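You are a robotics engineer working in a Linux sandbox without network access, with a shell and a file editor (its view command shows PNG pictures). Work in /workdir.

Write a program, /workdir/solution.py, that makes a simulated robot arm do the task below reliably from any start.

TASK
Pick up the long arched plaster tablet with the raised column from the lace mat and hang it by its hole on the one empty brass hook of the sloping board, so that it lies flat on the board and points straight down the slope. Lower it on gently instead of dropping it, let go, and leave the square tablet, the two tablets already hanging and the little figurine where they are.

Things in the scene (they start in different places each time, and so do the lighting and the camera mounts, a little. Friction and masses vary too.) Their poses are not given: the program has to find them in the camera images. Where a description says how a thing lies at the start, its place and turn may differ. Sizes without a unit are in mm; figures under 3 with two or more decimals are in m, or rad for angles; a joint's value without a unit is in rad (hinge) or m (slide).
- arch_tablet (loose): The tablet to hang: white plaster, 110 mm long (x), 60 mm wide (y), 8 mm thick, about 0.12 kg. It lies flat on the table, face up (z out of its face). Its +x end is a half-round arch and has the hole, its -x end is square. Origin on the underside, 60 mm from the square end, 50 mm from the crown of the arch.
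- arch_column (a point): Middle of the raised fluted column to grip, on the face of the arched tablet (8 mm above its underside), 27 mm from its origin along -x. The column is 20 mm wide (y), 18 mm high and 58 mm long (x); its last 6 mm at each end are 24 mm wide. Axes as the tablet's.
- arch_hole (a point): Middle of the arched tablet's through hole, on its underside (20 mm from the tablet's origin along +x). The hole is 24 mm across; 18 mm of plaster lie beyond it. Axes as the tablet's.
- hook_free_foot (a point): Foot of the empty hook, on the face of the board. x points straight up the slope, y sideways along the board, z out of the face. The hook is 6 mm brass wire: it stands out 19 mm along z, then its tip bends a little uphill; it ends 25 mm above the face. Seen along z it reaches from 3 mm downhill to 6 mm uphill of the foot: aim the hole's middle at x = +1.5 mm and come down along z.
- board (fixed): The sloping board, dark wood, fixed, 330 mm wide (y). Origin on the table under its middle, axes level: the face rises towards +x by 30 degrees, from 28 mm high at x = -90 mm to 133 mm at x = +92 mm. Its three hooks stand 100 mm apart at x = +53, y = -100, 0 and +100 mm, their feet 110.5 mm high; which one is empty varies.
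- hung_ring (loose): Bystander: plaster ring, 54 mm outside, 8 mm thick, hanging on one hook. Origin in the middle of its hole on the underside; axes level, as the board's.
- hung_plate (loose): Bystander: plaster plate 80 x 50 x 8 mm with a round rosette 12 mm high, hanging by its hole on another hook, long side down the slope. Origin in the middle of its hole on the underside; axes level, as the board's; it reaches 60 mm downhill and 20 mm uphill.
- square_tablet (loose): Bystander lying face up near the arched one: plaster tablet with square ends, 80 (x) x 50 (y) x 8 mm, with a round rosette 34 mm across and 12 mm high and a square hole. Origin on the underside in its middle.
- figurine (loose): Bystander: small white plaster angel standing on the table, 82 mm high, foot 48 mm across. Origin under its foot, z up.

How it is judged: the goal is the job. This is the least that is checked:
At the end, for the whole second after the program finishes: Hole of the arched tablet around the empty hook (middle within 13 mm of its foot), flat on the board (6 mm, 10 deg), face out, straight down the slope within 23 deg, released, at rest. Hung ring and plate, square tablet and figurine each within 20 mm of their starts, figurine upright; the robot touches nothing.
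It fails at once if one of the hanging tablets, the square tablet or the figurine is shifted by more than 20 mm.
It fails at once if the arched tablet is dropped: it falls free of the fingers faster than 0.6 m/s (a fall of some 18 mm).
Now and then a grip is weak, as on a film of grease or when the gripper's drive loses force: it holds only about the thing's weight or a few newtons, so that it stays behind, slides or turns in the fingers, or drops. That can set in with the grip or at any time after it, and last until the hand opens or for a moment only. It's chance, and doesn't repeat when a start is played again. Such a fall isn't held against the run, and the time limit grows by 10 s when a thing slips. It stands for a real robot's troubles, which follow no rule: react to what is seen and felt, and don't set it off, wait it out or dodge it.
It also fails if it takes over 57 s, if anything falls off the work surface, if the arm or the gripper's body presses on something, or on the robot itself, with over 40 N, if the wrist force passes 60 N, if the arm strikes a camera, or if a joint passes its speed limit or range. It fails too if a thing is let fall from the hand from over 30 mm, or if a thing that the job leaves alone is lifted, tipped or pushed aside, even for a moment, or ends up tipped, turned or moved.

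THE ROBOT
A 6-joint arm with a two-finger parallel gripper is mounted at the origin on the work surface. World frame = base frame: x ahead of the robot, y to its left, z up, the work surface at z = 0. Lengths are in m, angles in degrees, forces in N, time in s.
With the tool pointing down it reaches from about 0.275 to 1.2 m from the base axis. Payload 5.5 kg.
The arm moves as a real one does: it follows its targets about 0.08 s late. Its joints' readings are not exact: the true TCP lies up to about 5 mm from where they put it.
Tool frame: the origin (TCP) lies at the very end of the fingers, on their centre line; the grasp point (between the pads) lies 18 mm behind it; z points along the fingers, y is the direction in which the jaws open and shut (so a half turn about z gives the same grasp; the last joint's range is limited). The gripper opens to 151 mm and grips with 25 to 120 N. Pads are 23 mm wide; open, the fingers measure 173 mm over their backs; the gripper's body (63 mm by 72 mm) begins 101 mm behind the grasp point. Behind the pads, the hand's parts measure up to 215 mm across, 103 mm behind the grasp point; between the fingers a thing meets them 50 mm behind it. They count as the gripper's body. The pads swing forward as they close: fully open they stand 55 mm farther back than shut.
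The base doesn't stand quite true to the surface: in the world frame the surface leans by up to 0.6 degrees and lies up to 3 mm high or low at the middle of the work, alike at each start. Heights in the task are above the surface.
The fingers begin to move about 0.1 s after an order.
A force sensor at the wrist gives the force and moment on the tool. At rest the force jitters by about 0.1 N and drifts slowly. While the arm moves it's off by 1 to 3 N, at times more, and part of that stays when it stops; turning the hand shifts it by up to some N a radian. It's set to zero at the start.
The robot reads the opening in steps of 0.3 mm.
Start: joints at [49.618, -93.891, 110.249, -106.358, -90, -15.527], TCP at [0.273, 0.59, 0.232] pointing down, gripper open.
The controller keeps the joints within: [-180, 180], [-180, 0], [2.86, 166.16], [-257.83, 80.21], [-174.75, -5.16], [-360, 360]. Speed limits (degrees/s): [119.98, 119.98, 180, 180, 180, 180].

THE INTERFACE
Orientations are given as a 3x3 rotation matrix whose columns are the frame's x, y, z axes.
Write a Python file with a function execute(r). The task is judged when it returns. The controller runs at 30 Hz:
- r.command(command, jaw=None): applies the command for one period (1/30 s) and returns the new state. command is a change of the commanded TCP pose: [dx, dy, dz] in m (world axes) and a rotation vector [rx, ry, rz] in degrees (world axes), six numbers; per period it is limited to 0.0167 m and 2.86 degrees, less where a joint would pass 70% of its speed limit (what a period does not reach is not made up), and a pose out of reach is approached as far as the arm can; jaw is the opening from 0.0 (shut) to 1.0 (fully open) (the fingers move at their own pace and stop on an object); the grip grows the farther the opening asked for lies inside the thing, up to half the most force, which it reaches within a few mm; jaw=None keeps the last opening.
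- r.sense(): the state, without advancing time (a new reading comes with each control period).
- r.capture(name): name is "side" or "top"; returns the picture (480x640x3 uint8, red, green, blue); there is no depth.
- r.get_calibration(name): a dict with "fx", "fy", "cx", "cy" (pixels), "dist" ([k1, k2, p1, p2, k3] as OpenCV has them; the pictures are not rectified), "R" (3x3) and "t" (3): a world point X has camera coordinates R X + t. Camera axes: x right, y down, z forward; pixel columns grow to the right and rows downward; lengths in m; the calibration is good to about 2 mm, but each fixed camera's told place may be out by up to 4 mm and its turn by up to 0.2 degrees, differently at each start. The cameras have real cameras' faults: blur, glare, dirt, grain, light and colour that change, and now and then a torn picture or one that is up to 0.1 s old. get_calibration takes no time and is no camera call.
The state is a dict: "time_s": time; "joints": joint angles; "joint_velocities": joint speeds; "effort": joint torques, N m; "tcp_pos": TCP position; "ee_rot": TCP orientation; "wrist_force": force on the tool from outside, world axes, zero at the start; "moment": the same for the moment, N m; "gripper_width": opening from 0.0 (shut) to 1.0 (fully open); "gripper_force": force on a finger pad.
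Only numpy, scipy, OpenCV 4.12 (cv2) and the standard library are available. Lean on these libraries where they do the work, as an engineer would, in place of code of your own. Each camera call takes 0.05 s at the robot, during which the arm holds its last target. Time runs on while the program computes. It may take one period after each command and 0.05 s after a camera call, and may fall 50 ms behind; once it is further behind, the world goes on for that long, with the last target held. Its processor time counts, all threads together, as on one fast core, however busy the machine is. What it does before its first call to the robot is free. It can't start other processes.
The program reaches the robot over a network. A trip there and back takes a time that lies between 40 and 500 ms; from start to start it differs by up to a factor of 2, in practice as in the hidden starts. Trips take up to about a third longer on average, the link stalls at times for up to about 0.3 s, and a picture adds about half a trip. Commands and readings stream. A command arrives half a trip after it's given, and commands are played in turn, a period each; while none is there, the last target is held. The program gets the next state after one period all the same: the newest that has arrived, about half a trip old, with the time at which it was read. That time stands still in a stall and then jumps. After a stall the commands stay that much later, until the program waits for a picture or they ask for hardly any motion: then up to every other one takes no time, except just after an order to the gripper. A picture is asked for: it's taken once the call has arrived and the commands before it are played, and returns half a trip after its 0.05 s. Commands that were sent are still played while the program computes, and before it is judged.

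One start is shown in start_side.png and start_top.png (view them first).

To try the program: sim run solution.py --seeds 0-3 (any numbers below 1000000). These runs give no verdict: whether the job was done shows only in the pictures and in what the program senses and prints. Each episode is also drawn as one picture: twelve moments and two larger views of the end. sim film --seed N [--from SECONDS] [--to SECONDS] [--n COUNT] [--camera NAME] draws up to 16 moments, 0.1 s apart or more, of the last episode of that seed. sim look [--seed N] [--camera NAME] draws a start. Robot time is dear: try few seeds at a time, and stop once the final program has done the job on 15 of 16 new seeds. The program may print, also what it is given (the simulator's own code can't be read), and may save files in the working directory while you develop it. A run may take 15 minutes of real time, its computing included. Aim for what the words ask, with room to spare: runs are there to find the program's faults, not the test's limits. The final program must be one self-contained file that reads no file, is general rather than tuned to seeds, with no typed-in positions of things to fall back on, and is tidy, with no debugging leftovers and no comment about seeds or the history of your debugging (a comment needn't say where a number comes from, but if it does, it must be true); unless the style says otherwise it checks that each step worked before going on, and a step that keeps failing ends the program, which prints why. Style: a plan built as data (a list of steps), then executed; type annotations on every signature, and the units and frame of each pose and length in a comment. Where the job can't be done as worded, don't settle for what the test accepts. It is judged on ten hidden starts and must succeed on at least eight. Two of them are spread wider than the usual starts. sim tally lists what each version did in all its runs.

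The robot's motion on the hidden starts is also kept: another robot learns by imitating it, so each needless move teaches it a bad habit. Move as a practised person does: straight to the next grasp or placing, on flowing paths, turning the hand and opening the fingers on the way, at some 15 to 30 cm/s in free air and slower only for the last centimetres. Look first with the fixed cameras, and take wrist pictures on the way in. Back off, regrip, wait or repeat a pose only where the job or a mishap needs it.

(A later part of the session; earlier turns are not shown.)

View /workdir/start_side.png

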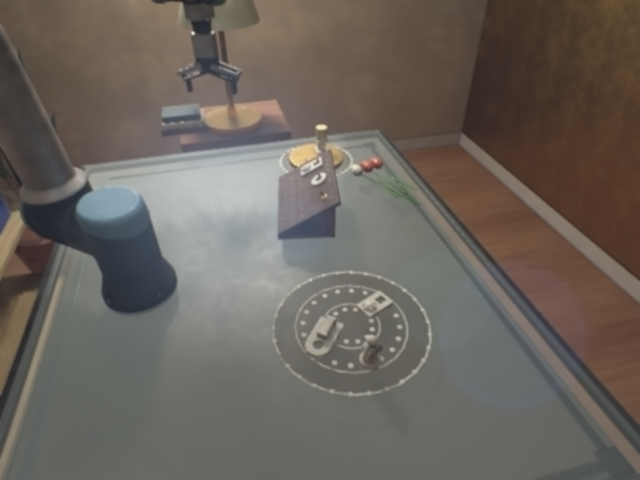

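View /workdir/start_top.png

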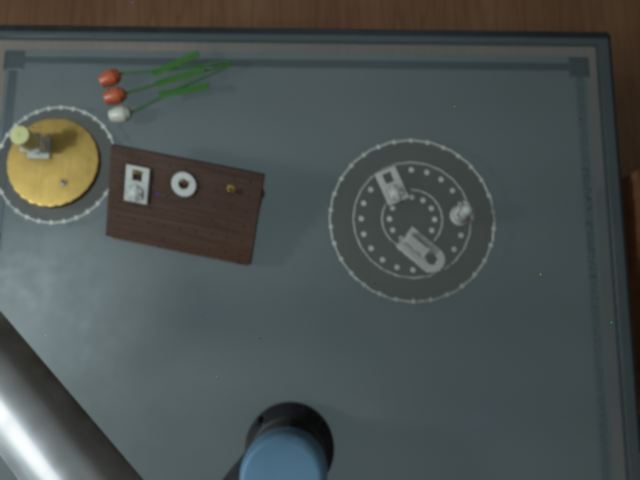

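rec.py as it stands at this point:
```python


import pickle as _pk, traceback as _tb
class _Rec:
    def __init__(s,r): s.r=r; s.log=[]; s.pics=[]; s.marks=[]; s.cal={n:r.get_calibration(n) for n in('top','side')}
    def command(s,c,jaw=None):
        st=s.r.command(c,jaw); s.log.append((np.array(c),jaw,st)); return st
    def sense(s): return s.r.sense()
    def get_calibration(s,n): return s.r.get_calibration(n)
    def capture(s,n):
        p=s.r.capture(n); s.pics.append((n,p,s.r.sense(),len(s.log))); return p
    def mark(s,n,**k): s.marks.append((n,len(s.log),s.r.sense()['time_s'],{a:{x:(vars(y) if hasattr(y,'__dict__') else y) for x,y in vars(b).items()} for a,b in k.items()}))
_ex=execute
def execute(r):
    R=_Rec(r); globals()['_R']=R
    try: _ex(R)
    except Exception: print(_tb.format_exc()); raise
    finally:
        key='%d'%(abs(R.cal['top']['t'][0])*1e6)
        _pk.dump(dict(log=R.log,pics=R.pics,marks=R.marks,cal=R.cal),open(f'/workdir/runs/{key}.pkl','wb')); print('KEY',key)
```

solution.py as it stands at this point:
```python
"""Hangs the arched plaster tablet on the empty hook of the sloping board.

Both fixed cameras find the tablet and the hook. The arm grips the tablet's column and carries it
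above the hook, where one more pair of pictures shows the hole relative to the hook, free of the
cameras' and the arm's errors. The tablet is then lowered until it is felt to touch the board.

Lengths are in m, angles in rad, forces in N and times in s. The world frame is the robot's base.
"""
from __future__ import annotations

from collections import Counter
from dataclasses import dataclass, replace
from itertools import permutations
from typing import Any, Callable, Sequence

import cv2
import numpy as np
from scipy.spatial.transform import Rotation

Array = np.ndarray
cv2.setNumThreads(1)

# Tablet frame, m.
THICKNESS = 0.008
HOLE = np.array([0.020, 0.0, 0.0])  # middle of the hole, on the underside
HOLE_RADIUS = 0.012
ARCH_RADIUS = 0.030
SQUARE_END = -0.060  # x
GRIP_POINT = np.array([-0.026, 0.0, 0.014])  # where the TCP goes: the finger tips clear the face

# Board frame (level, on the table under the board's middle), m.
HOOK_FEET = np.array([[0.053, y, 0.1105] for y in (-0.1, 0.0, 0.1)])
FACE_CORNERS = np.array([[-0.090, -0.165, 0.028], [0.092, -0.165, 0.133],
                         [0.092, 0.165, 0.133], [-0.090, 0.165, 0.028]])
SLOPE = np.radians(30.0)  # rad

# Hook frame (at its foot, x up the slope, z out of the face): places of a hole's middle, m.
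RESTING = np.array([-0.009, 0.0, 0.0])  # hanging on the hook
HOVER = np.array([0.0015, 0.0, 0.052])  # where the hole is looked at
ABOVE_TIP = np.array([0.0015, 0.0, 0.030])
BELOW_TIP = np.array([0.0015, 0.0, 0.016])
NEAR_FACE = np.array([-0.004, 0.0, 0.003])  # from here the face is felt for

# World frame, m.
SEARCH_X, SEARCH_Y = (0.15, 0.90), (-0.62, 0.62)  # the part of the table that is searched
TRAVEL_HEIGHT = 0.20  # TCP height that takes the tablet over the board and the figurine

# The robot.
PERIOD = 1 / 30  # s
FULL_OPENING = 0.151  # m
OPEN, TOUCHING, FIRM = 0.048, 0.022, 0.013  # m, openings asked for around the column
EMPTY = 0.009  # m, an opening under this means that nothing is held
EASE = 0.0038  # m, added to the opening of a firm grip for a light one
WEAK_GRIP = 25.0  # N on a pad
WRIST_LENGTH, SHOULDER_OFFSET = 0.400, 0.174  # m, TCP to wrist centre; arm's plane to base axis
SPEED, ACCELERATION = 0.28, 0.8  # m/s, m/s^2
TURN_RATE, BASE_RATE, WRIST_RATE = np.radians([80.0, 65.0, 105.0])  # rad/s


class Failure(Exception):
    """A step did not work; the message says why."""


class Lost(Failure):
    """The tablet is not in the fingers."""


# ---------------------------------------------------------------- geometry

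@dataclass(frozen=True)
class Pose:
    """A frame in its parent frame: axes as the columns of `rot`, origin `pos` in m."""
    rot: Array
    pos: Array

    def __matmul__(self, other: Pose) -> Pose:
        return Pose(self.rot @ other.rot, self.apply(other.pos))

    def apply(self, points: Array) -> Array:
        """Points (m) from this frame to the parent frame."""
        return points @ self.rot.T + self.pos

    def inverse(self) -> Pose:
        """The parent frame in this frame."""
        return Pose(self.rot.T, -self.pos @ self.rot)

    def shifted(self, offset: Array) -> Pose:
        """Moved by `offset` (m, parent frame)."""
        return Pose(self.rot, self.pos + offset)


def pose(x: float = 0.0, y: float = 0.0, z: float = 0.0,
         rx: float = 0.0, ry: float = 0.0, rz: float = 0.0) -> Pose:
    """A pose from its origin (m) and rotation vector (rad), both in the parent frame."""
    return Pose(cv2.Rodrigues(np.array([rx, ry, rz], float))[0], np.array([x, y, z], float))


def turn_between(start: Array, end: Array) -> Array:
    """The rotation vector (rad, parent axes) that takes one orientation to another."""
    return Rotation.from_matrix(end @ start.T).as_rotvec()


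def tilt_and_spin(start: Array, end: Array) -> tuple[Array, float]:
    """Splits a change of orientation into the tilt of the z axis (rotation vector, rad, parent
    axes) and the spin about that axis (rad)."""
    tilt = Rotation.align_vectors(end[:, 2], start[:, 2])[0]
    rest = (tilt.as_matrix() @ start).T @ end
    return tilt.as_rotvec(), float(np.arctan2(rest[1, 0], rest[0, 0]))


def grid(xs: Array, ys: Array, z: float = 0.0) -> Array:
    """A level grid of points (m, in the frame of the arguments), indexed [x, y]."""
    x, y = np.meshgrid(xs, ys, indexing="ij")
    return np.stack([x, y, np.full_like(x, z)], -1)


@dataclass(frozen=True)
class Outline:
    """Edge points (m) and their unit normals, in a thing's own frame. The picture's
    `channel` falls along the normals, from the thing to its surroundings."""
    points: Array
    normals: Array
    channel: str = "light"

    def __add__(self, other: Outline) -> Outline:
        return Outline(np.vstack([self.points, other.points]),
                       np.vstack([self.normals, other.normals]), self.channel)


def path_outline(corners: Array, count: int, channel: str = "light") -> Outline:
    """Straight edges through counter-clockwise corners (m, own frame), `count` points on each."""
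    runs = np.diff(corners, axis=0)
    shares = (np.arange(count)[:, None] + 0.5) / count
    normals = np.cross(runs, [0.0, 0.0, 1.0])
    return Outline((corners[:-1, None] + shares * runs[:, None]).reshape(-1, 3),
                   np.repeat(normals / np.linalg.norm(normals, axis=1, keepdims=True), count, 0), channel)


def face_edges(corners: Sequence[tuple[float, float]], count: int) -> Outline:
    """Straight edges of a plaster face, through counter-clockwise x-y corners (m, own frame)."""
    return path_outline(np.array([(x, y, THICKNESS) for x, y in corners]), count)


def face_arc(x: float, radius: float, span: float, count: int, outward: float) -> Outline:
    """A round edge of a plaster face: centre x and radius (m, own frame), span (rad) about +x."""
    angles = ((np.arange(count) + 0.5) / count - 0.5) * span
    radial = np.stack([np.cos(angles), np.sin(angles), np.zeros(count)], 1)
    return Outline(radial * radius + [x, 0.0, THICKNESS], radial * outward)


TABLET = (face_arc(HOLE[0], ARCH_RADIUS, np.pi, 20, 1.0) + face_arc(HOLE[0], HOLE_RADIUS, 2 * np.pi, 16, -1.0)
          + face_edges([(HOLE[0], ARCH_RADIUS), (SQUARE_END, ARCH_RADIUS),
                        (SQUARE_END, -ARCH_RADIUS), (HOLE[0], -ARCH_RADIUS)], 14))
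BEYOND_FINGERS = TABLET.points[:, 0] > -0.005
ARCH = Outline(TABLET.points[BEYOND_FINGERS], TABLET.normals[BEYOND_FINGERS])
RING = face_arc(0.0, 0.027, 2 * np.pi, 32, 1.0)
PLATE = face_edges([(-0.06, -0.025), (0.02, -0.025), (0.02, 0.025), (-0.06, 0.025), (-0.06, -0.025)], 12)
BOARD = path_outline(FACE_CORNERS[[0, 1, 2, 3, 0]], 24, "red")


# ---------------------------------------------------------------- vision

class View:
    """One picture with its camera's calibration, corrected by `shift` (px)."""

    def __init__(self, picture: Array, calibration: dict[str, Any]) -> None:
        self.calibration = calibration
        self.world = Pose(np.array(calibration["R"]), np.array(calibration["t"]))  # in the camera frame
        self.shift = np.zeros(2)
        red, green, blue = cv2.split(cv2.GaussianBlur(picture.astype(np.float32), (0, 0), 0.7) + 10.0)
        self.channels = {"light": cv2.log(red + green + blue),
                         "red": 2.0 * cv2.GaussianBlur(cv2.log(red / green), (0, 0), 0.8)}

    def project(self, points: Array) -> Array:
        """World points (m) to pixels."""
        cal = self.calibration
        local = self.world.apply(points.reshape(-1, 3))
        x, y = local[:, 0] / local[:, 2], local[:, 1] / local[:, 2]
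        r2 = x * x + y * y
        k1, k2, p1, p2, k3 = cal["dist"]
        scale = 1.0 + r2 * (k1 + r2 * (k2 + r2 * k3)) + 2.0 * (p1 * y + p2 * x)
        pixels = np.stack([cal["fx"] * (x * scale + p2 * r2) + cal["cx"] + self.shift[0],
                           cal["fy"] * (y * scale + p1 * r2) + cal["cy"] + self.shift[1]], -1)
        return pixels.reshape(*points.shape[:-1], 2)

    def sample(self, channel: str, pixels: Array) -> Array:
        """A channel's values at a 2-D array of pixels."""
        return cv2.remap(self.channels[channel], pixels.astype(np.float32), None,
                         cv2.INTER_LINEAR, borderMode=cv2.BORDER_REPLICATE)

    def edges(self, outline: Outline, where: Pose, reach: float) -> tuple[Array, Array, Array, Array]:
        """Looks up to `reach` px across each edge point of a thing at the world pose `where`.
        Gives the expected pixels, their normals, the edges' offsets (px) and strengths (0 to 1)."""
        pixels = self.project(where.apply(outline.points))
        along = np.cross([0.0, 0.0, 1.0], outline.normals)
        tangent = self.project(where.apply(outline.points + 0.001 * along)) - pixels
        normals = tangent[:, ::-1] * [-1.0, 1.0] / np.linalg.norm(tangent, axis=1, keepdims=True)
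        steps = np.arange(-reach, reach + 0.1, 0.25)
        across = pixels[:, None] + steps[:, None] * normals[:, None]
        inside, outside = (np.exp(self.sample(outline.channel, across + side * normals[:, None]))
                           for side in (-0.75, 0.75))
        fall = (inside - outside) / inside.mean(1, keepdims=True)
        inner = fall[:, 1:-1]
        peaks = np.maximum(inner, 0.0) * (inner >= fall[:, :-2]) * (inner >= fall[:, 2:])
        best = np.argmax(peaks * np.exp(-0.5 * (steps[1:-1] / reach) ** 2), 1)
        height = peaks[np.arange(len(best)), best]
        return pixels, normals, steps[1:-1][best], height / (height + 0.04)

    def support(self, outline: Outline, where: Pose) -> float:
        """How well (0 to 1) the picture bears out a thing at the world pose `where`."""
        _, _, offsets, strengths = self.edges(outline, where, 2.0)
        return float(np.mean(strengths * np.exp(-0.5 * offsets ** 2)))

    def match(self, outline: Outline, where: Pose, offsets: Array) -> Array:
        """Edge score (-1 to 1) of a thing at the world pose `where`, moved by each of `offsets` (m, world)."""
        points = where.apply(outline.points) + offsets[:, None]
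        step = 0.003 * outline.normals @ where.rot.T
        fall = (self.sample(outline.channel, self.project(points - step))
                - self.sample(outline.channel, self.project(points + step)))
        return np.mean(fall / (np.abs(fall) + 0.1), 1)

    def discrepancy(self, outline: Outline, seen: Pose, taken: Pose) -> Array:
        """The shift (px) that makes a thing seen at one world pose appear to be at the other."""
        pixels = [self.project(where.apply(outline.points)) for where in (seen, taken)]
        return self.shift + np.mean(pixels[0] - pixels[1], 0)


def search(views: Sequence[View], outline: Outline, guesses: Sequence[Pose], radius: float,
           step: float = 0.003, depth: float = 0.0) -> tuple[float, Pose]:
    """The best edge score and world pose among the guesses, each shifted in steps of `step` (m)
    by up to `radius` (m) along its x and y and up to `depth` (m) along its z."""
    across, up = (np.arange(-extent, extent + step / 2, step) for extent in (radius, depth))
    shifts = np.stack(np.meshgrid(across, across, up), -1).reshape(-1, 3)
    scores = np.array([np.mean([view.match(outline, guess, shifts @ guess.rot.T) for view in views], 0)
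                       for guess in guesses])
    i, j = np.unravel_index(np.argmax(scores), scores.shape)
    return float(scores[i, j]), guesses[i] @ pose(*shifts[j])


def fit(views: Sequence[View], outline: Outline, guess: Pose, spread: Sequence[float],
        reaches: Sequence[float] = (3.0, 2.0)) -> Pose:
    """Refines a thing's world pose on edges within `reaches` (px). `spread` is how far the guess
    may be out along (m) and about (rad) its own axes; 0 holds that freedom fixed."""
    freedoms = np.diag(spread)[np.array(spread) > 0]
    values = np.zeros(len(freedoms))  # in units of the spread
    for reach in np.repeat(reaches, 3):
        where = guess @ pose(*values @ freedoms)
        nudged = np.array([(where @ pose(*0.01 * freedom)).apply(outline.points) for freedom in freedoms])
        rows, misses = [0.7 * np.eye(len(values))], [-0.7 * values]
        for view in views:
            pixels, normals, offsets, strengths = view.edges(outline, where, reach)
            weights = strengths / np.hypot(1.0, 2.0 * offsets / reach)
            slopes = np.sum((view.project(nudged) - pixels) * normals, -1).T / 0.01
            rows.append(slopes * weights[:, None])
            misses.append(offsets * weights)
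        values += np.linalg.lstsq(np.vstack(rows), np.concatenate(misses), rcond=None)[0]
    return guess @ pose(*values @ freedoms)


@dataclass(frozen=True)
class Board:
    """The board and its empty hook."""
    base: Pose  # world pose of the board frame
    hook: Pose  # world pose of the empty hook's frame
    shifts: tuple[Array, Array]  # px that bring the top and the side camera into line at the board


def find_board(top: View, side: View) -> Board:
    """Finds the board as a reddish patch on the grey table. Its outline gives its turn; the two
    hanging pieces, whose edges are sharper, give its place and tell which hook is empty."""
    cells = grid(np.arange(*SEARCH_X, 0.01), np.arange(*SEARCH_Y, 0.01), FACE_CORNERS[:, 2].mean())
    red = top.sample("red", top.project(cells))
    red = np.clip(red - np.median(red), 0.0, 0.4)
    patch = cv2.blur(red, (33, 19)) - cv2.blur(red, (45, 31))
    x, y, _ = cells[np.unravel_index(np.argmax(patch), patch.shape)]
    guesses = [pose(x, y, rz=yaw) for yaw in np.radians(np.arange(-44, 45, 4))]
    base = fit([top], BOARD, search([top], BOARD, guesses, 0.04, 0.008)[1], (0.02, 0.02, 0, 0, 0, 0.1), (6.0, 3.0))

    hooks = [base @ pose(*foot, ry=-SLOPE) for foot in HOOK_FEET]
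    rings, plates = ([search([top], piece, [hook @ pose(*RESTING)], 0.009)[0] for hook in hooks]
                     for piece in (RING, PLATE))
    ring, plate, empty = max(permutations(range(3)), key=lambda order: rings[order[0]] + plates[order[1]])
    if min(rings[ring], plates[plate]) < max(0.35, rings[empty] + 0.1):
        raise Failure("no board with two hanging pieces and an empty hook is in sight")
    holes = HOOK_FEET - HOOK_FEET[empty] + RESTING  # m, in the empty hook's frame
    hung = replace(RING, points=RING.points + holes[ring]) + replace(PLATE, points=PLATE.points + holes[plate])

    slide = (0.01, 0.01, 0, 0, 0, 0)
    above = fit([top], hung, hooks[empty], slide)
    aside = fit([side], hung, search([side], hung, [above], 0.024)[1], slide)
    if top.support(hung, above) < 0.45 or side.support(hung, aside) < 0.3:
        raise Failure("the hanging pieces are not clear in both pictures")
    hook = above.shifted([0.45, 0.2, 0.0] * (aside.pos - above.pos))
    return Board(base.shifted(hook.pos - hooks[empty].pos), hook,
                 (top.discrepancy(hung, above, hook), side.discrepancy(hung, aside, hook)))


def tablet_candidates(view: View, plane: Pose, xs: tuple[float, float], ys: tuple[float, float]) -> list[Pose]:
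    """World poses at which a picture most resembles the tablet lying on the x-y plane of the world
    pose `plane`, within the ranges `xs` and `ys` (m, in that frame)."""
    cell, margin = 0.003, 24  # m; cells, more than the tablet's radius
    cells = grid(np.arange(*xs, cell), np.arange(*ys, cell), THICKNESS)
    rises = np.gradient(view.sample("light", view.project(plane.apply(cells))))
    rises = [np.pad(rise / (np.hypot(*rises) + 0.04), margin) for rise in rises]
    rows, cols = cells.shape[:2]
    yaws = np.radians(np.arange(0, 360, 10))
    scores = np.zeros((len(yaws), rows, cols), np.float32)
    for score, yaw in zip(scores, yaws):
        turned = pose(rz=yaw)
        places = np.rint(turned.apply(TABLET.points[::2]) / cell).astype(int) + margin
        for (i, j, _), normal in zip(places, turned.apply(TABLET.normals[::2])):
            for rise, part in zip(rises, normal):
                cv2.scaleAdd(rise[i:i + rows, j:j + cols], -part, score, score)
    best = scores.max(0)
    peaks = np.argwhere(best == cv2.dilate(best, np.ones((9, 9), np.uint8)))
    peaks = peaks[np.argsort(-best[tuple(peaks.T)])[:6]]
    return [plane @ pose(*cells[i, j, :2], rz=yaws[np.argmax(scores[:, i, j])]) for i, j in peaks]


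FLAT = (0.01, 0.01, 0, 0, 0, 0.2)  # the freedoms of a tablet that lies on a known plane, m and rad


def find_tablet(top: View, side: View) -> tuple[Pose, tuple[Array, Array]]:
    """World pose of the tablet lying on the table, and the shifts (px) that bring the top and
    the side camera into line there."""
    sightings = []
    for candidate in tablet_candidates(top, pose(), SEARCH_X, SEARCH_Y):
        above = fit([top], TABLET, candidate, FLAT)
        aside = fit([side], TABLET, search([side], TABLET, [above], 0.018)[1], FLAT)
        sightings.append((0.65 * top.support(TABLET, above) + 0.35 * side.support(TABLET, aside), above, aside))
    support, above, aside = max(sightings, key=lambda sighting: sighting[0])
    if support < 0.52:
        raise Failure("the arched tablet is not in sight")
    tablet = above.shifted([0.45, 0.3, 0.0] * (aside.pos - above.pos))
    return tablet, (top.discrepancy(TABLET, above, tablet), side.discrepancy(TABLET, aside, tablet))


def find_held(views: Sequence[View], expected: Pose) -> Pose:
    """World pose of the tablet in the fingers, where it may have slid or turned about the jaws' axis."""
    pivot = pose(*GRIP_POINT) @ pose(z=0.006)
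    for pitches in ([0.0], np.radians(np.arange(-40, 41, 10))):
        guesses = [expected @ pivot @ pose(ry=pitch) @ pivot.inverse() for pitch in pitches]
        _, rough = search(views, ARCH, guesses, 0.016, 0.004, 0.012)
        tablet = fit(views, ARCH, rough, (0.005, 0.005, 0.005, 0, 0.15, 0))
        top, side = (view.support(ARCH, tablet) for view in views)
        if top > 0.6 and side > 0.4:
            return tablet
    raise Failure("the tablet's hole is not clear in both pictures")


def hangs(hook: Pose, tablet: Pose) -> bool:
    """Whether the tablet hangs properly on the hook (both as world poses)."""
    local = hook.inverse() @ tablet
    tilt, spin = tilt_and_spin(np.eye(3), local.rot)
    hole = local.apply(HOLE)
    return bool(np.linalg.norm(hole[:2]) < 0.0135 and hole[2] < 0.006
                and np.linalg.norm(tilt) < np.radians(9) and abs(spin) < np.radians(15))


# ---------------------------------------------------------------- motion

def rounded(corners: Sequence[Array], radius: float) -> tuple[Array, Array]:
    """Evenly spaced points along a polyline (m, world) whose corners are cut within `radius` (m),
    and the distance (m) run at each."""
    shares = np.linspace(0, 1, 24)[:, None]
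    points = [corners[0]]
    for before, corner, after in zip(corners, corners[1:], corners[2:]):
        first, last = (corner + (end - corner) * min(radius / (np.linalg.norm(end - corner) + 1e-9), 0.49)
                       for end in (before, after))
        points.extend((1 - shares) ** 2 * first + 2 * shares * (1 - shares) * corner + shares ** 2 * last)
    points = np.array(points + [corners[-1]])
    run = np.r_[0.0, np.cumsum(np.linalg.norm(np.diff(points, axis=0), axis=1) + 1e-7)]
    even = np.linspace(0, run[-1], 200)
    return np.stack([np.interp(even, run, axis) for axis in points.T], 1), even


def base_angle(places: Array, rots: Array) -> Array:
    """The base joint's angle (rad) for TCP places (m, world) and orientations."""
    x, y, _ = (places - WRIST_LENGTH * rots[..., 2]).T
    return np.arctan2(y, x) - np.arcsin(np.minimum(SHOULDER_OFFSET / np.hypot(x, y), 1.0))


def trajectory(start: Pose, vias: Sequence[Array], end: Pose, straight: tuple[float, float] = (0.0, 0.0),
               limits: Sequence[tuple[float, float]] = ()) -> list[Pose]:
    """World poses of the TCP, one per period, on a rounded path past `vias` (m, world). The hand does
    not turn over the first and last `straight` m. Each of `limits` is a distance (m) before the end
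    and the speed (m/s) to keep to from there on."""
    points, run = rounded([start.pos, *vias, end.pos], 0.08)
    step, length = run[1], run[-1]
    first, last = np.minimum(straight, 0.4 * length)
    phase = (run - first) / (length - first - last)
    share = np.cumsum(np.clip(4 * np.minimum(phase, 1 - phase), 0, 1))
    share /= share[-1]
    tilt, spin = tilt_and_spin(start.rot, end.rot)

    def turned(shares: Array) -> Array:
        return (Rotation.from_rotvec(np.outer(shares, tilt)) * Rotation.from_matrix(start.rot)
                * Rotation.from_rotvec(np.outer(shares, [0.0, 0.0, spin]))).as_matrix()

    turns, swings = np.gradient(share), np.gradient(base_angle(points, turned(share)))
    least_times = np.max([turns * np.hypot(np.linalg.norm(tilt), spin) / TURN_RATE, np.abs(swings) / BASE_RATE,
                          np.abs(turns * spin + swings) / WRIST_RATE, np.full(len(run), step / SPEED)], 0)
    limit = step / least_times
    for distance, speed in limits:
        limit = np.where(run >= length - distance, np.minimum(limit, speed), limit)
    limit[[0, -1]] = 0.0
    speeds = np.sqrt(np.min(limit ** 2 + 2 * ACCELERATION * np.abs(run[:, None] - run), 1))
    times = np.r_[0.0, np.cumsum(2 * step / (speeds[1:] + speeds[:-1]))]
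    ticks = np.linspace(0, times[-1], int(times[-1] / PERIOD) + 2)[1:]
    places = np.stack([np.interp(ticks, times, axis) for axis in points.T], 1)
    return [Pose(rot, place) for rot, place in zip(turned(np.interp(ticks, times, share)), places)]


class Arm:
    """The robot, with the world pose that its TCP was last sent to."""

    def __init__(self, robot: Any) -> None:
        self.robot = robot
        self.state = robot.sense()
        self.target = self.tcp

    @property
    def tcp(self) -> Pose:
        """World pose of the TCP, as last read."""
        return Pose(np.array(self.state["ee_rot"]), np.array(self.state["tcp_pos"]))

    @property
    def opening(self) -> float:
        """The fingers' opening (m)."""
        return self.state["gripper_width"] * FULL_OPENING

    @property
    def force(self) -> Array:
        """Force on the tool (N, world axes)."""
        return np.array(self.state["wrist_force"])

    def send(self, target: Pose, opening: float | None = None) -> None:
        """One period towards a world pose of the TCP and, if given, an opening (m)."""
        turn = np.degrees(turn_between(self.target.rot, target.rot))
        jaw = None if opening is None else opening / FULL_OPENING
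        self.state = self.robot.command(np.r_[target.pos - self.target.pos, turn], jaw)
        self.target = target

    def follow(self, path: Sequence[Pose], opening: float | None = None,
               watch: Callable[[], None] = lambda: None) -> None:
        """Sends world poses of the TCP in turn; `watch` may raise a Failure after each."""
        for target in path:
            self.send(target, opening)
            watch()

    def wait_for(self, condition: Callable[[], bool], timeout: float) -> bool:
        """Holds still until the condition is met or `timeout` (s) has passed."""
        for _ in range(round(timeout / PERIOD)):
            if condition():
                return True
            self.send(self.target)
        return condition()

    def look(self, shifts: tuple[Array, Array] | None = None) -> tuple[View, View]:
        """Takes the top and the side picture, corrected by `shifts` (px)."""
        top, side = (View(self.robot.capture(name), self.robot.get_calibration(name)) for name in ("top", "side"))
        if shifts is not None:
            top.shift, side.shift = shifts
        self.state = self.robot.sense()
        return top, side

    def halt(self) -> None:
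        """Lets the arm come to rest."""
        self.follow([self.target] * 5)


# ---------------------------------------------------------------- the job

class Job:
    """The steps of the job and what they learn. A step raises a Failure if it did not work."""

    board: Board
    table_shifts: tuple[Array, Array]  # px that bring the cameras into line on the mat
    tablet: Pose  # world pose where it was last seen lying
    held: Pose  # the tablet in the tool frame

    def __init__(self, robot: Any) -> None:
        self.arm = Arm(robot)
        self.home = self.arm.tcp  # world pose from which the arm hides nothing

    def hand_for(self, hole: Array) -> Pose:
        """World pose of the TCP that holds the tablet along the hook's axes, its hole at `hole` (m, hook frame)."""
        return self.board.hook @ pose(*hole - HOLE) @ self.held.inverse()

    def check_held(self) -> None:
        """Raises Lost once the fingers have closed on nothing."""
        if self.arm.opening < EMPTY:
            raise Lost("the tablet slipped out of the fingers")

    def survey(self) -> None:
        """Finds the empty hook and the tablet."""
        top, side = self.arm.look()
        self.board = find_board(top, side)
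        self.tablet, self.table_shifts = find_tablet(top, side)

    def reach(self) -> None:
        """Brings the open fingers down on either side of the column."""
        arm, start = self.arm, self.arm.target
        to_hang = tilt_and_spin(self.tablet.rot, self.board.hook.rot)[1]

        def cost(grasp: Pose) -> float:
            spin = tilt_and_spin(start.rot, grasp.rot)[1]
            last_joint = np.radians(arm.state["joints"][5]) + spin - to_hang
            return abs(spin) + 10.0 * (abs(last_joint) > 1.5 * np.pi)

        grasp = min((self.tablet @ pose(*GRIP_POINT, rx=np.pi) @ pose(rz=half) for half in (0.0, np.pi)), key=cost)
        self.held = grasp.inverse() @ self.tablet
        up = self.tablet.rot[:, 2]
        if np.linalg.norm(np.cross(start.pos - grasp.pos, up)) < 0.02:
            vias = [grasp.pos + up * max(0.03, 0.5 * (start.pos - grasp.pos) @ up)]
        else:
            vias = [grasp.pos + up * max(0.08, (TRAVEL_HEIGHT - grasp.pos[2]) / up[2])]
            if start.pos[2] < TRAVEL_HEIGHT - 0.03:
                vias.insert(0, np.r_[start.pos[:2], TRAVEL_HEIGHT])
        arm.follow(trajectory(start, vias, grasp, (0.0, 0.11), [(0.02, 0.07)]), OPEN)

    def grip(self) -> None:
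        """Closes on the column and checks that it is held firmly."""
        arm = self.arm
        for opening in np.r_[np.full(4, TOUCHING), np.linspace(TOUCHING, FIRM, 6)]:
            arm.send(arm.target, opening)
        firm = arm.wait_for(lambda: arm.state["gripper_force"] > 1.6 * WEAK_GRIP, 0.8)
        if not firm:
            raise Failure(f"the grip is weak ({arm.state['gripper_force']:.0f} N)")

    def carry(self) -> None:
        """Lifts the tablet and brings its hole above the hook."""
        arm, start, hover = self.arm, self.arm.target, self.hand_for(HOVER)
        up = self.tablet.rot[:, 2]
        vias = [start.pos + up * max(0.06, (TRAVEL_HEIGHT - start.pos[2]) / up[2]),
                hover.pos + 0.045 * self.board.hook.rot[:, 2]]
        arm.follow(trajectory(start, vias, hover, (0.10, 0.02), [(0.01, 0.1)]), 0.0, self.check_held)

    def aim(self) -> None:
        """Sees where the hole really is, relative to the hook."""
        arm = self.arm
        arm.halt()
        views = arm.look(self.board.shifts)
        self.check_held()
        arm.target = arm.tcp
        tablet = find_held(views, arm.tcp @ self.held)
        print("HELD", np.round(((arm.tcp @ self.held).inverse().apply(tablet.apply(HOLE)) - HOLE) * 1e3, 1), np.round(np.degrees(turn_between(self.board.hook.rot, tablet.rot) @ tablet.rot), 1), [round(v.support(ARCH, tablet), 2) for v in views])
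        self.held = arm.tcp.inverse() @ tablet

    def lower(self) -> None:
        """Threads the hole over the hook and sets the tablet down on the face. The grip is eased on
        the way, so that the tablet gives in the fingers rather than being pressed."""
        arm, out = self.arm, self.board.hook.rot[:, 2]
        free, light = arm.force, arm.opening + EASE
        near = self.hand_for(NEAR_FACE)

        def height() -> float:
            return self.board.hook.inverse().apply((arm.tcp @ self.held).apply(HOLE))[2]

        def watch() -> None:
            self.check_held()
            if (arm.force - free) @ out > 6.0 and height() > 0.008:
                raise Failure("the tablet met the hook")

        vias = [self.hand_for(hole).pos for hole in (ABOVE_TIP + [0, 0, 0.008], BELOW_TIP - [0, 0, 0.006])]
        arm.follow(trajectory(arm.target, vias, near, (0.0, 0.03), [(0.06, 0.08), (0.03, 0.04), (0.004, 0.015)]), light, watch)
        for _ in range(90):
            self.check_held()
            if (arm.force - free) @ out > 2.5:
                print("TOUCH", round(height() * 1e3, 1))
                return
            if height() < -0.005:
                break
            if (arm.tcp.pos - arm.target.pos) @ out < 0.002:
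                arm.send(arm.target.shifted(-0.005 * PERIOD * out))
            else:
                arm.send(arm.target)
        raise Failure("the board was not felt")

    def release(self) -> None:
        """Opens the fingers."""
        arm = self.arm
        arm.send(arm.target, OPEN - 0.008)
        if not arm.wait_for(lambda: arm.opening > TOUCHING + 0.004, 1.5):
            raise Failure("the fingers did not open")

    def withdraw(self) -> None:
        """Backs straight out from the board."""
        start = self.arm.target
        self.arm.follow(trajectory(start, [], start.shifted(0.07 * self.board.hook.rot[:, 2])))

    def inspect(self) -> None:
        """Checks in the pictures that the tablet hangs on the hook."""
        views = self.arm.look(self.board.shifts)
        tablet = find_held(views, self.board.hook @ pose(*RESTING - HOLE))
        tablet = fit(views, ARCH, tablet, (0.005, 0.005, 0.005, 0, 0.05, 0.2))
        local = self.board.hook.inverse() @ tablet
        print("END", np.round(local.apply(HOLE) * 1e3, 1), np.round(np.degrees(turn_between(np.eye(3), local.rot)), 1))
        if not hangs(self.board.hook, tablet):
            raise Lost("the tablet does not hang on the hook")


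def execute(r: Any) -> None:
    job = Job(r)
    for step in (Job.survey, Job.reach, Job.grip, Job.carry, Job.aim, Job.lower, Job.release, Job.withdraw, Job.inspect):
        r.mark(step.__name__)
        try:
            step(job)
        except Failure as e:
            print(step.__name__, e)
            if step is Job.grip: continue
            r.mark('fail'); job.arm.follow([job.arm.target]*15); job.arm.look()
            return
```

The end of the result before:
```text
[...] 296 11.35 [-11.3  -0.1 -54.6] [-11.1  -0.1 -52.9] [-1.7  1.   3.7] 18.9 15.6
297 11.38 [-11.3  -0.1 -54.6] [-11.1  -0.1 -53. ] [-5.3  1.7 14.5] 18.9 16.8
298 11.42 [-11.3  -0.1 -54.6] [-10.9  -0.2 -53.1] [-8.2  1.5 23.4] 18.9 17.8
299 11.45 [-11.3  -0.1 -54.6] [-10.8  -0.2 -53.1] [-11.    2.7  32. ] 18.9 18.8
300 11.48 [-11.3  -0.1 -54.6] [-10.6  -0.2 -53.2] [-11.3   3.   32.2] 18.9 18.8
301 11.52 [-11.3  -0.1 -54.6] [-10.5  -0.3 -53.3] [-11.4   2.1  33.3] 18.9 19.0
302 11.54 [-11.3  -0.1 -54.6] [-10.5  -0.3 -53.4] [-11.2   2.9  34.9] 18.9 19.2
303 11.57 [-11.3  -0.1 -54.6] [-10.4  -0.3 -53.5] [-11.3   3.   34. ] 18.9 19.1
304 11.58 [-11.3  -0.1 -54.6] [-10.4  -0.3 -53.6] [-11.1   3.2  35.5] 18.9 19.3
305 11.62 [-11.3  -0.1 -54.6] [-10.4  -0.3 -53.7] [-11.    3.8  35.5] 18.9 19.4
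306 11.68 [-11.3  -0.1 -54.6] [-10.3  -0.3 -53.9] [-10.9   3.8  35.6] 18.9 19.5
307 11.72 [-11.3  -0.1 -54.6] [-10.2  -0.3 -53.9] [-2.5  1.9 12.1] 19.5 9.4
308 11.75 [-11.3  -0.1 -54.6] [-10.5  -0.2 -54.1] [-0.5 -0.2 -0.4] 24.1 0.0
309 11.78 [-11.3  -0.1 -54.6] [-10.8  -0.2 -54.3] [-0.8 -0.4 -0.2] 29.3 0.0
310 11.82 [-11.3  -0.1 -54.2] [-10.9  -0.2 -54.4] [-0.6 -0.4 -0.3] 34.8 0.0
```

```bash
cd /workdir; python3 - <<'E'
import pickle,numpy as np
np.set_printoptions(precision=1,suppress=True,linewidth=200)
d=pickle.load(open('runs/39782.pkl','rb'));L=d['log']
for i in range(152,246,5): s=L[i][2];print(i,s['tcp_pos']*1e3,s['wrist_force'],round(s['gripper_width']*151,1),round(s['gripper_force'],1))
E
cat solution.py > dev.py; cat >> dev.py <<'E'
def execute(r):
    a=Arm(r); R=a.target.rot
    top,side=a.look(); B=find_board(top,side); T,_=find_tablet(top,side)
    for x,y,z in ((.33,-.45,.2),(.74,-.30,.13)):
        a.follow(trajectory(a.target,[np.r_[a.target.pos[:2],max(z,a.target.pos[2]+.01)],np.r_[x,y,z]],Pose(R,np.r_[x,y,.008])),0.)
        a.follow([a.target]*12); f=a.force[2]
        for i in range(330):
            a.send(a.target.shifted(np.r_[0,0,-.00005]))
            if a.force[2]-f>2: print(x,y,'z',round(a.tcp.pos[2]*1e3,1)); break
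        a.follow(trajectory(a.target,[],a.target.shifted(np.r_[0,0,.01])))
E
sim run dev.py --seeds 0-2
```

```text
152 [ 462.3 -309.8   14.8] [-2.2  1.2 13.3] 15.3 61.3
157 [ 462.3 -309.8   14.8] [-2.1  1.1 12.2] 15.3 61.2
162 [ 461.8 -309.1   15.5] [-1.5 -0.2 -2.7] 15.0 61.1
167 [ 461.3 -308.6   28.3] [-1.1 -0.3 -3.6] 15.0 61.1
172 [ 461.5 -308.7   63.6] [-1.5 -0.2 -2.3] 15.0 61.1
177 [ 461.7 -309.   100.5] [-1.2 -0.5 -1.4] 15.0 61.1
182 [ 463.9 -303.5  155.4] [-1.9 -2.4 -0.6] 15.0 61.1
187 [ 474.4 -274.3  190.2] [-1.5 -1.   1.4] 15.0 61.1
192 [ 487.  -237.2  197.6] [-0.4  0.2 -1.3] 15.0 61.1
197 [ 500.4 -197.2  196.4] [-0.7  1.1 -1.4] 15.0 61.2
202 [ 514.  -157.8  195.1] [-0.6  0.1 -1.9] 15.0 61.1
207 [ 526.3 -122.2  194. ] [ 0.1  0.5 -1.3] 15.0 61.1
212 [538.6 -86.7 192.8] [-0.2  0.3 -1. ] 15.0 61.1
217 [551.9 -48.  191.6] [-0.3  0.  -0.9] 15.0 61.1
222 [565.  -10.4 190.5] [ 1.2 -0.7 -1.1] 15.0 61.1
227 [575.2  19.5 189.5] [-0.  -1.1 -1.2] 14.3 64.7
232 [589.7  61.5 188.1] [ 0.4 -2.5 -1.8] 14.3 64.7
237 [605.6 104.5 185.1] [ 1.  -0.6 -0.7] 14.3 64.7
242 [624.2 137.5 172.9] [0.1 2.4 0.1] 14.3 64.7
seed 0: ran (23.28 s, 0.15 s of it while the program computed)
  peaks (forces smoothed over 0.04 s; joint_speed as a share of its limit): {'wrist_N': 16.91, 'joint_speed': 0.48}
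  printed:
    0.33 -0.45 z -0.2
    0.74 -0.3 z -1.2
seed 1: ran (22.76 s, 0.17 s of it while the program computed)
  peaks (forces smoothed over 0.04 s; joint_speed as a share of its limit): {'wrist_N': 11.95, 'joint_speed': 0.48}
  printed:
    0.33 -0.45 z -0.2
    0.74 -0.3 z -1.2
seed 2: ran (22.96 s, 0.12 s of it while the program computed)
  peaks (forces smoothed over 0.04 s; joint_speed as a share of its limit): {'wrist_N': 13.89, 'joint_speed': 0.48}
  printed:
    0.33 -0.45 z -0.2
    0.74 -0.3 z -1.2
seed 0 drawn, picture: /workdir/pics/film_22_0.png
seed 1 drawn, picture: /workdir/pics/film_22_1.png
seed 2 drawn, picture: /workdir/pics/film_22_2.png
3 run
```

```bash
cd /workdir; python3 - <<'E'
s=open('solution.py').read()
def rep(a,b):
    global s
    assert s.count(a)==1,a
    s=s.replace(a,b)
rep("[-0.026, 0.0, 0.014]","[-0.025, 0.0, 0.0125]")
rep('''ABOVE_TIP = np.array([0.0015, 0.0, 0.030])
BELOW_TIP = np.array([0.0015, 0.0, 0.016])
NEAR_FACE = np.array([-0.004, 0.0, 0.003])  # from here the face is felt for
''','''ABOVE_TIP = np.array([0.0015, 0.0, 0.038])
BELOW_TIP = np.array([0.0015, 0.0, 0.016])
NEAR_FACE = np.array([-0.004, 0.0, 0.001])  # from here the face is felt for
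DEEPEST = -0.0045  # z beyond which the hole is never sent
''')
rep('''EMPTY = 0.009  # m, an opening under this means that nothing is held
EASE = 0.0038  # m, added to the opening of a firm grip for a light one
WEAK_GRIP = 25.0  # N on a pad
''','''EMPTY = 0.0185  # m, slack fingers that are closer than this hold nothing
GRIP_STIFFNESS = 12000.0  # N on a pad per m of squeeze
FIRM_GRIP, THREADING_GRIP, LANDING_GRIP = 40.0, 30.0, 6.0  # N on a pad
TOUCH_FORCE, SNAG_FORCE = 3.0, 6.0  # N at the wrist, out of the board's face
''')
rep('''def find_held(''','''def find_beside(side: View, last: Pose) -> Pose | None:
    """World pose of the tablet if the side camera sees it lying close to its `last` world pose."""
    guesses = [last @ pose(rz=yaw) for yaw in np.radians(np.arange(-15, 16, 5))]
    tablet = fit([side], TABLET, search([side], TABLET, guesses, 0.015)[1], FLAT)
    return tablet if side.support(TABLET, tablet) > 0.52 else None


def find_fallen(views: Sequence[View], plane: Pose, xs: tuple[float, float],
                ys: tuple[float, float]) -> tuple[float, Pose]:
    """Support (0 to 1) and world pose of the tablet lying or leaning on the x-y plane of the world
    pose `plane`, within the ranges `xs` and `ys` (m, in that frame). Both cameras must see it."""
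    top, side = views
    leans = [pose(rx=rx, ry=ry) for rx in np.radians([-15, 0, 15]) for ry in np.radians([-20, -10, 0, 10, 20])]
    sightings = []
    for candidate in tablet_candidates(top, plane, xs, ys)[:3]:
        flat = fit([top], TABLET, candidate, FLAT)
        ray = top.world.inverse().pos - flat.pos
        raises = np.outer(np.arange(-0.003, 0.031, 0.003), ray / (ray @ flat.rot[:, 2]))
        scores = np.array([sum(view.match(TABLET, flat @ lean, raises) for view in views) for lean in leans])
        i, j = np.unravel_index(np.argmax(scores), scores.shape)
        for tablet, handicap in ((fit(views, TABLET, flat, FLAT), 0.0),
                                 (fit(views, TABLET, (flat @ leans[i]).shifted(raises[j]),
                                      (0.005, 0.005, 0.005, 0.1, 0.1, 0.1)), 0.07)):
            sightings.append((np.mean([view.support(TABLET, tablet) for view in views]) - handicap, tablet))
    return max(sightings, key=lambda sighting: sighting[0])


def find_arch(''')
rep('''    """World pose of the tablet in the fingers, where it may have slid or turned about the jaws' axis."""
''','''    """World pose of the tablet near the world pose `expected`, from its arch and hole alone.
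    It may have slid in the fingers, or turned about the axis between them."""
''')
rep("abs(spin) < np.radians(15)","abs(spin) < np.radians(18)")
rep('''    def send(self''','''    @property
    def squeeze(self) -> float:
        """Force on a finger pad (N)."""
        return self.state["gripper_force"]

    def opening_for(self, squeeze: float) -> float:
        """The opening (m) to ask for so that the thing held is gripped with `squeeze` (N)."""
        return self.opening + (self.squeeze - squeeze) / GRIP_STIFFNESS

    def send(self''')
rep("        if self.arm.opening < EMPTY:","        if self.arm.squeeze < 0.5 and self.arm.opening < EMPTY:")
a=s.index("        firm = arm.wait_for(")
s=s[:a]+'''        if not arm.wait_for(lambda: arm.squeeze > FIRM_GRIP, 0.8):
            self.check_held()
            raise Failure(f"the grip is weak ({arm.squeeze:.0f} N)")

    def carry(self) -> None:
        """Lifts the tablet and brings its hole above the hook."""
        arm, start, hook, hover = self.arm, self.arm.target, self.board.hook, self.hand_for(HOVER)
        up = self.tablet.rot[:, 2]
        if np.linalg.norm(self.tablet.apply(HOLE) - hook.pos) < 0.02:  # it has to come off the hook first
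            vias = [start.pos + hook.apply(BELOW_TIP * [1.0, 1.0, share]) - self.tablet.apply(HOLE) for share in (0.5, 2.5)]
        else:
            vias = [start.pos + up * max(0.06, (TRAVEL_HEIGHT - start.pos[2]) / up[2]), hover.pos + 0.045 * hook.rot[:, 2]]
        arm.follow(trajectory(start, vias, hover, (0.10, 0.02), [(0.01, 0.1)]), watch=self.check_held)

    def aim(self) -> None:
        """Sees where the hole really is, relative to the hook."""
        arm = self.arm
        arm.halt()
        views = arm.look(self.board.shifts)
        self.check_held()
        arm.target = arm.tcp
        self.held = arm.tcp.inverse() @ find_arch(views, arm.tcp @ self.held)
        self.free_force = arm.force

    def pressing(self) -> float:
        """Force (N) with which the tablet is pushed out from the board."""
        return (self.arm.force - self.free_force) @ self.board.hook.rot[:, 2]

    def height(self, tcp: Pose) -> float:
        """Height (m) of the hole above the board's face for a world pose of the TCP."""
        return (self.board.hook.inverse() @ tcp @ self.held).apply(HOLE)[2]

    def thread(self) -> None:
        """Passes the hole over the hook, down to just above the face. The arm is stiff and is felt late,
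        so the grip is eased on the way: the tablet then gives in the fingers instead of being pressed."""
        arm = self.arm
        vias = [self.hand_for(hole).pos for hole in (ABOVE_TIP, BELOW_TIP)]
        path = trajectory(arm.target, vias, self.hand_for(NEAR_FACE), (0.0, 0.03),
                          [(0.06, 0.08), (0.03, 0.04), (0.003, 0.015)])
        opening, eased = arm.opening_for(THREADING_GRIP), False
        for target in path:
            if not eased and self.height(target) < 0.013:
                opening, eased = arm.opening_for(LANDING_GRIP), True
            arm.send(target, opening)
            self.check_held()
            if self.pressing() > SNAG_FORCE and self.height(arm.tcp) > 0.01:
                raise Failure("the tablet met the hook")

    def set_down(self) -> None:
        """Creeps on until the face is felt, or until the tablet must lie on it by what was seen."""
        arm = self.arm
        step = -0.006 * PERIOD * self.board.hook.rot[:, 2]
        for _ in range(round(4.0 / PERIOD)):
            height = self.height(arm.tcp)
            if height < DEEPEST + 0.0005 or (self.pressing() > TOUCH_FORCE and height < 0.01):
                return
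            room = self.height(arm.target) > max(DEEPEST, height - 0.0035)
            arm.send(arm.target.shifted(step) if room else arm.target)
        raise Failure("the tablet does not come down to the board")

    def release(self) -> None:
        """Opens the fingers."""
        arm = self.arm
        arm.send(arm.target, OPEN)
        if not arm.wait_for(lambda: arm.opening > TOUCHING + 0.004, 1.5):
            raise Failure("the fingers did not open")

    def withdraw(self) -> None:
        """Backs straight out along the fingers."""
        self.arm.follow(trajectory(self.arm.target, [], self.arm.target @ pose(z=-0.07)))

    def seen_hanging(self, views: Sequence[View]) -> bool:
        """Whether the pictures show the tablet hanging properly."""
        try:
            tablet = find_arch(views, self.board.hook @ pose(*RESTING - HOLE))
        except Failure:
            return False
        return hangs(self.board.hook, fit(views, ARCH, tablet, (0.005, 0.005, 0.005, 0, 0.05, 0.2)))

    def inspect(self) -> None:
        """Checks that the tablet hangs on the hook."""
        self.done = self.seen_hanging(self.arm.look(self.board.shifts))
        if not self.done:
            raise Lost("the tablet is not seen hanging on the hook")

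    def back_off(self) -> None:
        """Takes the tablet back to where its hole can be looked at."""
        self.arm.follow(trajectory(self.arm.target, [], self.hand_for(HOVER), limits=[(0.1, 0.08)]), FIRM)

    def step_aside(self) -> None:
        """Swings the hand up and towards where it started, out of the cameras' way."""
        start = self.arm.target
        bearing, home = (np.arctan2(where.pos[1], where.pos[0]) for where in (start, self.home))
        swung = pose(rz=np.clip(home - bearing, 0.0, np.radians(50))) @ start
        upright = Rotation.from_rotvec(tilt_and_spin(swung.rot, self.home.rot)[0]).as_matrix() @ swung.rot
        height = max(TRAVEL_HEIGHT + 0.02, start.pos[2])
        self.arm.follow(trajectory(start, [np.r_[start.pos[:2], height]], Pose(upright, np.r_[swung.pos[:2], height])))

    def find_again(self) -> None:
        """Finds the lost tablet: on the hook, where it lay, or elsewhere on the board or the table."""
        top, side = views = self.arm.look(self.board.shifts)
        self.done = self.seen_hanging(views)
        if self.done:
            return
        face = self.board.base @ pose(*HOOK_FEET[1], ry=-SLOPE)
        sightings = [(*find_fallen(views, face, (-0.22, 0.06), (-0.18, 0.18)), face)]
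        top.shift, side.shift = self.table_shifts
        sightings.append((*find_fallen(views, pose(), SEARCH_X, SEARCH_Y), pose()))
        support, tablet, ground = max(sightings, key=lambda sighting: sighting[0])
        if support < 0.5:
            tablet, ground = find_beside(side, self.tablet), self.tablet
        if tablet is None:
            raise Failure("the tablet is not in sight")
        lying = ground.inverse() @ tablet
        if lying.apply(TABLET.points)[:, 2].min() > THICKNESS + 0.011 or lying.rot[2, 2] < np.cos(np.radians(33)):
            raise Failure("the tablet does not lie face up, so its column cannot be gripped")
        self.tablet = tablet


# ---------------------------------------------------------------- the plan

Action = Callable[[Job], None]


@dataclass(frozen=True)
class Step:
    """An action, and the steps that are put in its place when it fails or finds the tablet lost."""
    action: Action
    on_failure: tuple[Action, ...] = ()  # done before the action is tried again
    on_loss: tuple[Action, ...] = ()  # done before the tablet is looked for and picked up anew
    tries: int = 4


SURVEY = Step(Job.survey)
FIND_AGAIN = Step(Job.find_again, on_failure=(Job.step_aside,), tries=5)
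PICK_AND_HANG = [
    Step(Job.reach),
    Step(Job.grip, on_failure=(Job.release,), on_loss=(Job.release, Job.withdraw)),
    Step(Job.carry, on_loss=(Job.release,)),
    Step(Job.aim, on_loss=(Job.release,)),
    Step(Job.thread, on_failure=(Job.back_off, Job.aim), on_loss=(Job.release, Job.withdraw)),
    Step(Job.set_down, tries=1),
    Step(Job.release),
    Step(Job.withdraw),
    Step(Job.inspect),
]


def execute(r: Any) -> None:
    """Works through the plan, mending it where a step fails."""
    job = Job(r)
    plan = [SURVEY, *PICK_AND_HANG]
    steps = {step.action: step for step in plan}
    failures: Counter[Action] = Counter()
    while plan and not job.done:
        step = plan.pop(0)
        try:
            step.action(job)
        except Failure as failure:
            failures[step.action] += 1
            print(f"{step.action.__name__}: {failure}")
            if failures[step.action] >= step.tries:
                print("Giving up: this step keeps failing.")
                return
            lost = isinstance(failure, Lost)
            remedy = [steps.get(action, Step(action)) for action in (step.on_loss if lost else step.on_failure)]
            plan = remedy + ([FIND_AGAIN, *PICK_AND_HANG] if lost else [step, *plan])
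    print("The tablet hangs on the hook.")
'''
rep('''    held: Pose  # the tablet in the tool frame
''','''    held: Pose  # the tablet in the tool frame
    free_force: Array  # N, world axes, at the wrist while the tablet touches nothing
''')
rep('''arm hides nothing
''','''arm hides nothing
        self.done = False
''')
open('solution.py','w').write(s)
E
cat > rec.py <<'E'


import pickle as _pk, traceback as _tb, time as _tm
class _Rec:
    def __init__(s,r): s.r=r; s.log=[]; s.pics=[]; s.marks=[]; s.cal={n:r.get_calibration(n) for n in('top','side')}
    def command(s,c,jaw=None):
        st=s.r.command(c,jaw); s.log.append((np.array(c),jaw,st)); return st
    def sense(s): return s.r.sense()
    def get_calibration(s,n): return s.r.get_calibration(n)
    def capture(s,n):
        p=s.r.capture(n); s.pics.append((n,p,s.r.sense(),len(s.log))); return p
_ex=execute; _fa=find_arch; _ff=find_fallen; _rl=[]
def _r(x,k=1): return np.round(x,k).tolist()
def find_arch(views,e):
    t=_fa(views,e); print('  arch',_r((e.inverse().apply(t.apply(HOLE))-HOLE)*1e3),_r(np.degrees(turn_between(e.rot,t.rot)@t.rot))[1],_r([v.support(ARCH,t) for v in views],2)); return t
def find_fallen(*a):
    s,t=_ff(*a); print('  fallen',round(s,2),_r(t.pos*1e3),_r(np.degrees(turn_between(np.eye(3),t.rot)))); return s,t
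def _prof(fr,ev,arg):
    pass
def _wrap(st):
    f=st.action
    if hasattr(f,'w'): return
    def g(job):
        R=job.arm.robot; R.marks.append((f.__name__,len(R.log),R.sense()['time_s']))
        f(job)
        if f.__name__=='set_down': print('  touch %.1f %.1fN grip %.1f'%(job.height(job.arm.tcp)*1e3,job.pressing(),job.arm.squeeze))
    g.__name__=f.__name__; g.w=1; object.__setattr__(st,'action',g)
for _s in [SURVEY,FIND_AGAIN,*PICK_AND_HANG]: _wrap(_s)
def execute(r):
    R=_Rec(r)
    try: _ex(R)
    except Exception: print(_tb.format_exc()); raise
    finally:
        key='%d_%d'%(abs(R.cal['top']['t'][0])*1e6,len(R.log))
        _pk.dump(dict(log=R.log,pics=R.pics,marks=R.marks,cal=R.cal),open(f'/workdir/runs/{key}.pkl','wb'))
        M={m[0]:m[1] for m in R.marks}
        pk=max([np.linalg.norm(l[2]['wrist_force']) for l in R.log[M.get('thread',0):]]+[0])
        mg=min([l[2]['gripper_force'] for l in R.log[M.get('carry',0):M.get('thread',0)]]+[99])
        print('KEY',key,'place peak %.0f min grip %.0f'%(pk,mg))
E
cat solution.py rec.py > dev.py; sim run dev.py --seeds 4-11 | grep -v drawn
```

```text
seed 4: ran (12.87 s, 0.15 s of it while the program computed)
  peaks (forces smoothed over 0.04 s; joint_speed as a share of its limit): {'wrist_N': 13.53, 'joint_speed': 0.43}
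  printed:
      arch [1.6, 0.2, 3.7] 1.2 [0.81, 0.66]
      touch 3.0 3.2N grip 1.6
      arch [-0.3, -0.5, -0.0] -1.5 [0.83, 0.8]
    The tablet hangs on the hook.
    KEY 73955_293 place peak 4 min grip 61
seed 5: ran (14.38 s, 0.44 s of it while the program computed)
  peaks (forces smoothed over 0.04 s; joint_speed as a share of its limit): {'wrist_N': 14.7, 'joint_speed': 0.48}
  printed:
    aim: the tablet's hole is not clear in both pictures
    aim: the tablet's hole is not clear in both pictures
    aim: the tablet's hole is not clear in both pictures
    aim: the tablet's hole is not clear in both pictures
    Giving up: this step keeps failing.
    KEY 507_251 place peak 12 min grip 99
seed 6: ran (14.06 s, 0.15 s of it while the program computed)
  peaks (forces smoothed over 0.04 s; joint_speed as a share of its limit): {'wrist_N': 12.8, 'joint_speed': 0.35}
  printed:
      arch [4.8, 0.9, 2.8] 1.0 [0.78, 0.74]
      touch 3.8 3.2N grip 1.0
      arch [-1.0, 0.5, -1.4] -0.0 [0.81, 0.8]
    The tablet hangs on the hook.
    KEY 58903_325 place peak 3 min grip 61
seed 7: ran (12.27 s, 0.14 s of it while the program computed)
  peaks (forces smoothed over 0.04 s; joint_speed as a share of its limit): {'wrist_N': 14.77, 'joint_speed': 0.52}
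  printed:
      arch [3.1, 1.7, 0.6] -2.0 [0.81, 0.71]
      touch -1.6 5.2N grip 2.4
      arch [0.4, -0.9, 1.0] -1.7 [0.82, 0.73]
    The tablet hangs on the hook.
    KEY 76688_278 place peak 5 min grip 57
seed 8: ran (13.54 s, 0.12 s of it while the program computed)
  peaks (forces smoothed over 0.04 s; joint_speed as a share of its limit): {'wrist_N': 14.52, 'joint_speed': 0.45}
  printed:
      arch [5.3, -0.8, 1.0] -0.1 [0.81, 0.73]
      touch 0.7 4.6N grip 1.9
      arch [-0.1, 0.6, -0.7] -1.2 [0.83, 0.82]
    The tablet hangs on the hook.
    KEY 70332_298 place peak 5 min grip 49
seed 9: ran (13.75 s, 0.12 s of it while the program computed)
  peaks (forces smoothed over 0.04 s; joint_speed as a share of its limit): {'wrist_N': 12.39, 'joint_speed': 0.41}
  printed:
      arch [14.2, 3.1, -0.5] -1.1 [0.73, 0.69]
      touch -0.5 3.0N grip 1.1
      arch [0.3, 0.7, -0.2] -0.2 [0.77, 0.81]
    The tablet hangs on the hook.
    KEY 22439_311 place peak 3 min grip 61
seed 10: ran (14.18 s, 0.12 s of it while the program computed)
  peaks (forces smoothed over 0.04 s; joint_speed as a share of its limit): {'wrist_N': 13.9, 'joint_speed': 0.39}
  printed:
      arch [2.2, 2.5, 1.7] -0.4 [0.82, 0.72]
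      touch 1.6 3.9N grip 1.3
      arch [-0.0, 0.7, -0.3] -1.3 [0.83, 0.79]
    The tablet hangs on the hook.
    KEY 67394_326 place peak 3 min grip 51
seed 11: ran (14.92 s, 0.15 s of it while the program computed)
  peaks (forces smoothed over 0.04 s; joint_speed as a share of its limit): {'wrist_N': 14.45, 'joint_speed': 0.57}
  printed:
      arch [2.8, 1.3, -1.6] 5.6 [0.78, 0.43]
      touch 2.8 10.5N grip 5.3
      arch [-0.5, 0.1, 1.4] -0.0 [0.71, 0.79]
    The tablet hangs on the hook.
    KEY 56006_329 place peak 12 min grip 50
8 run
```

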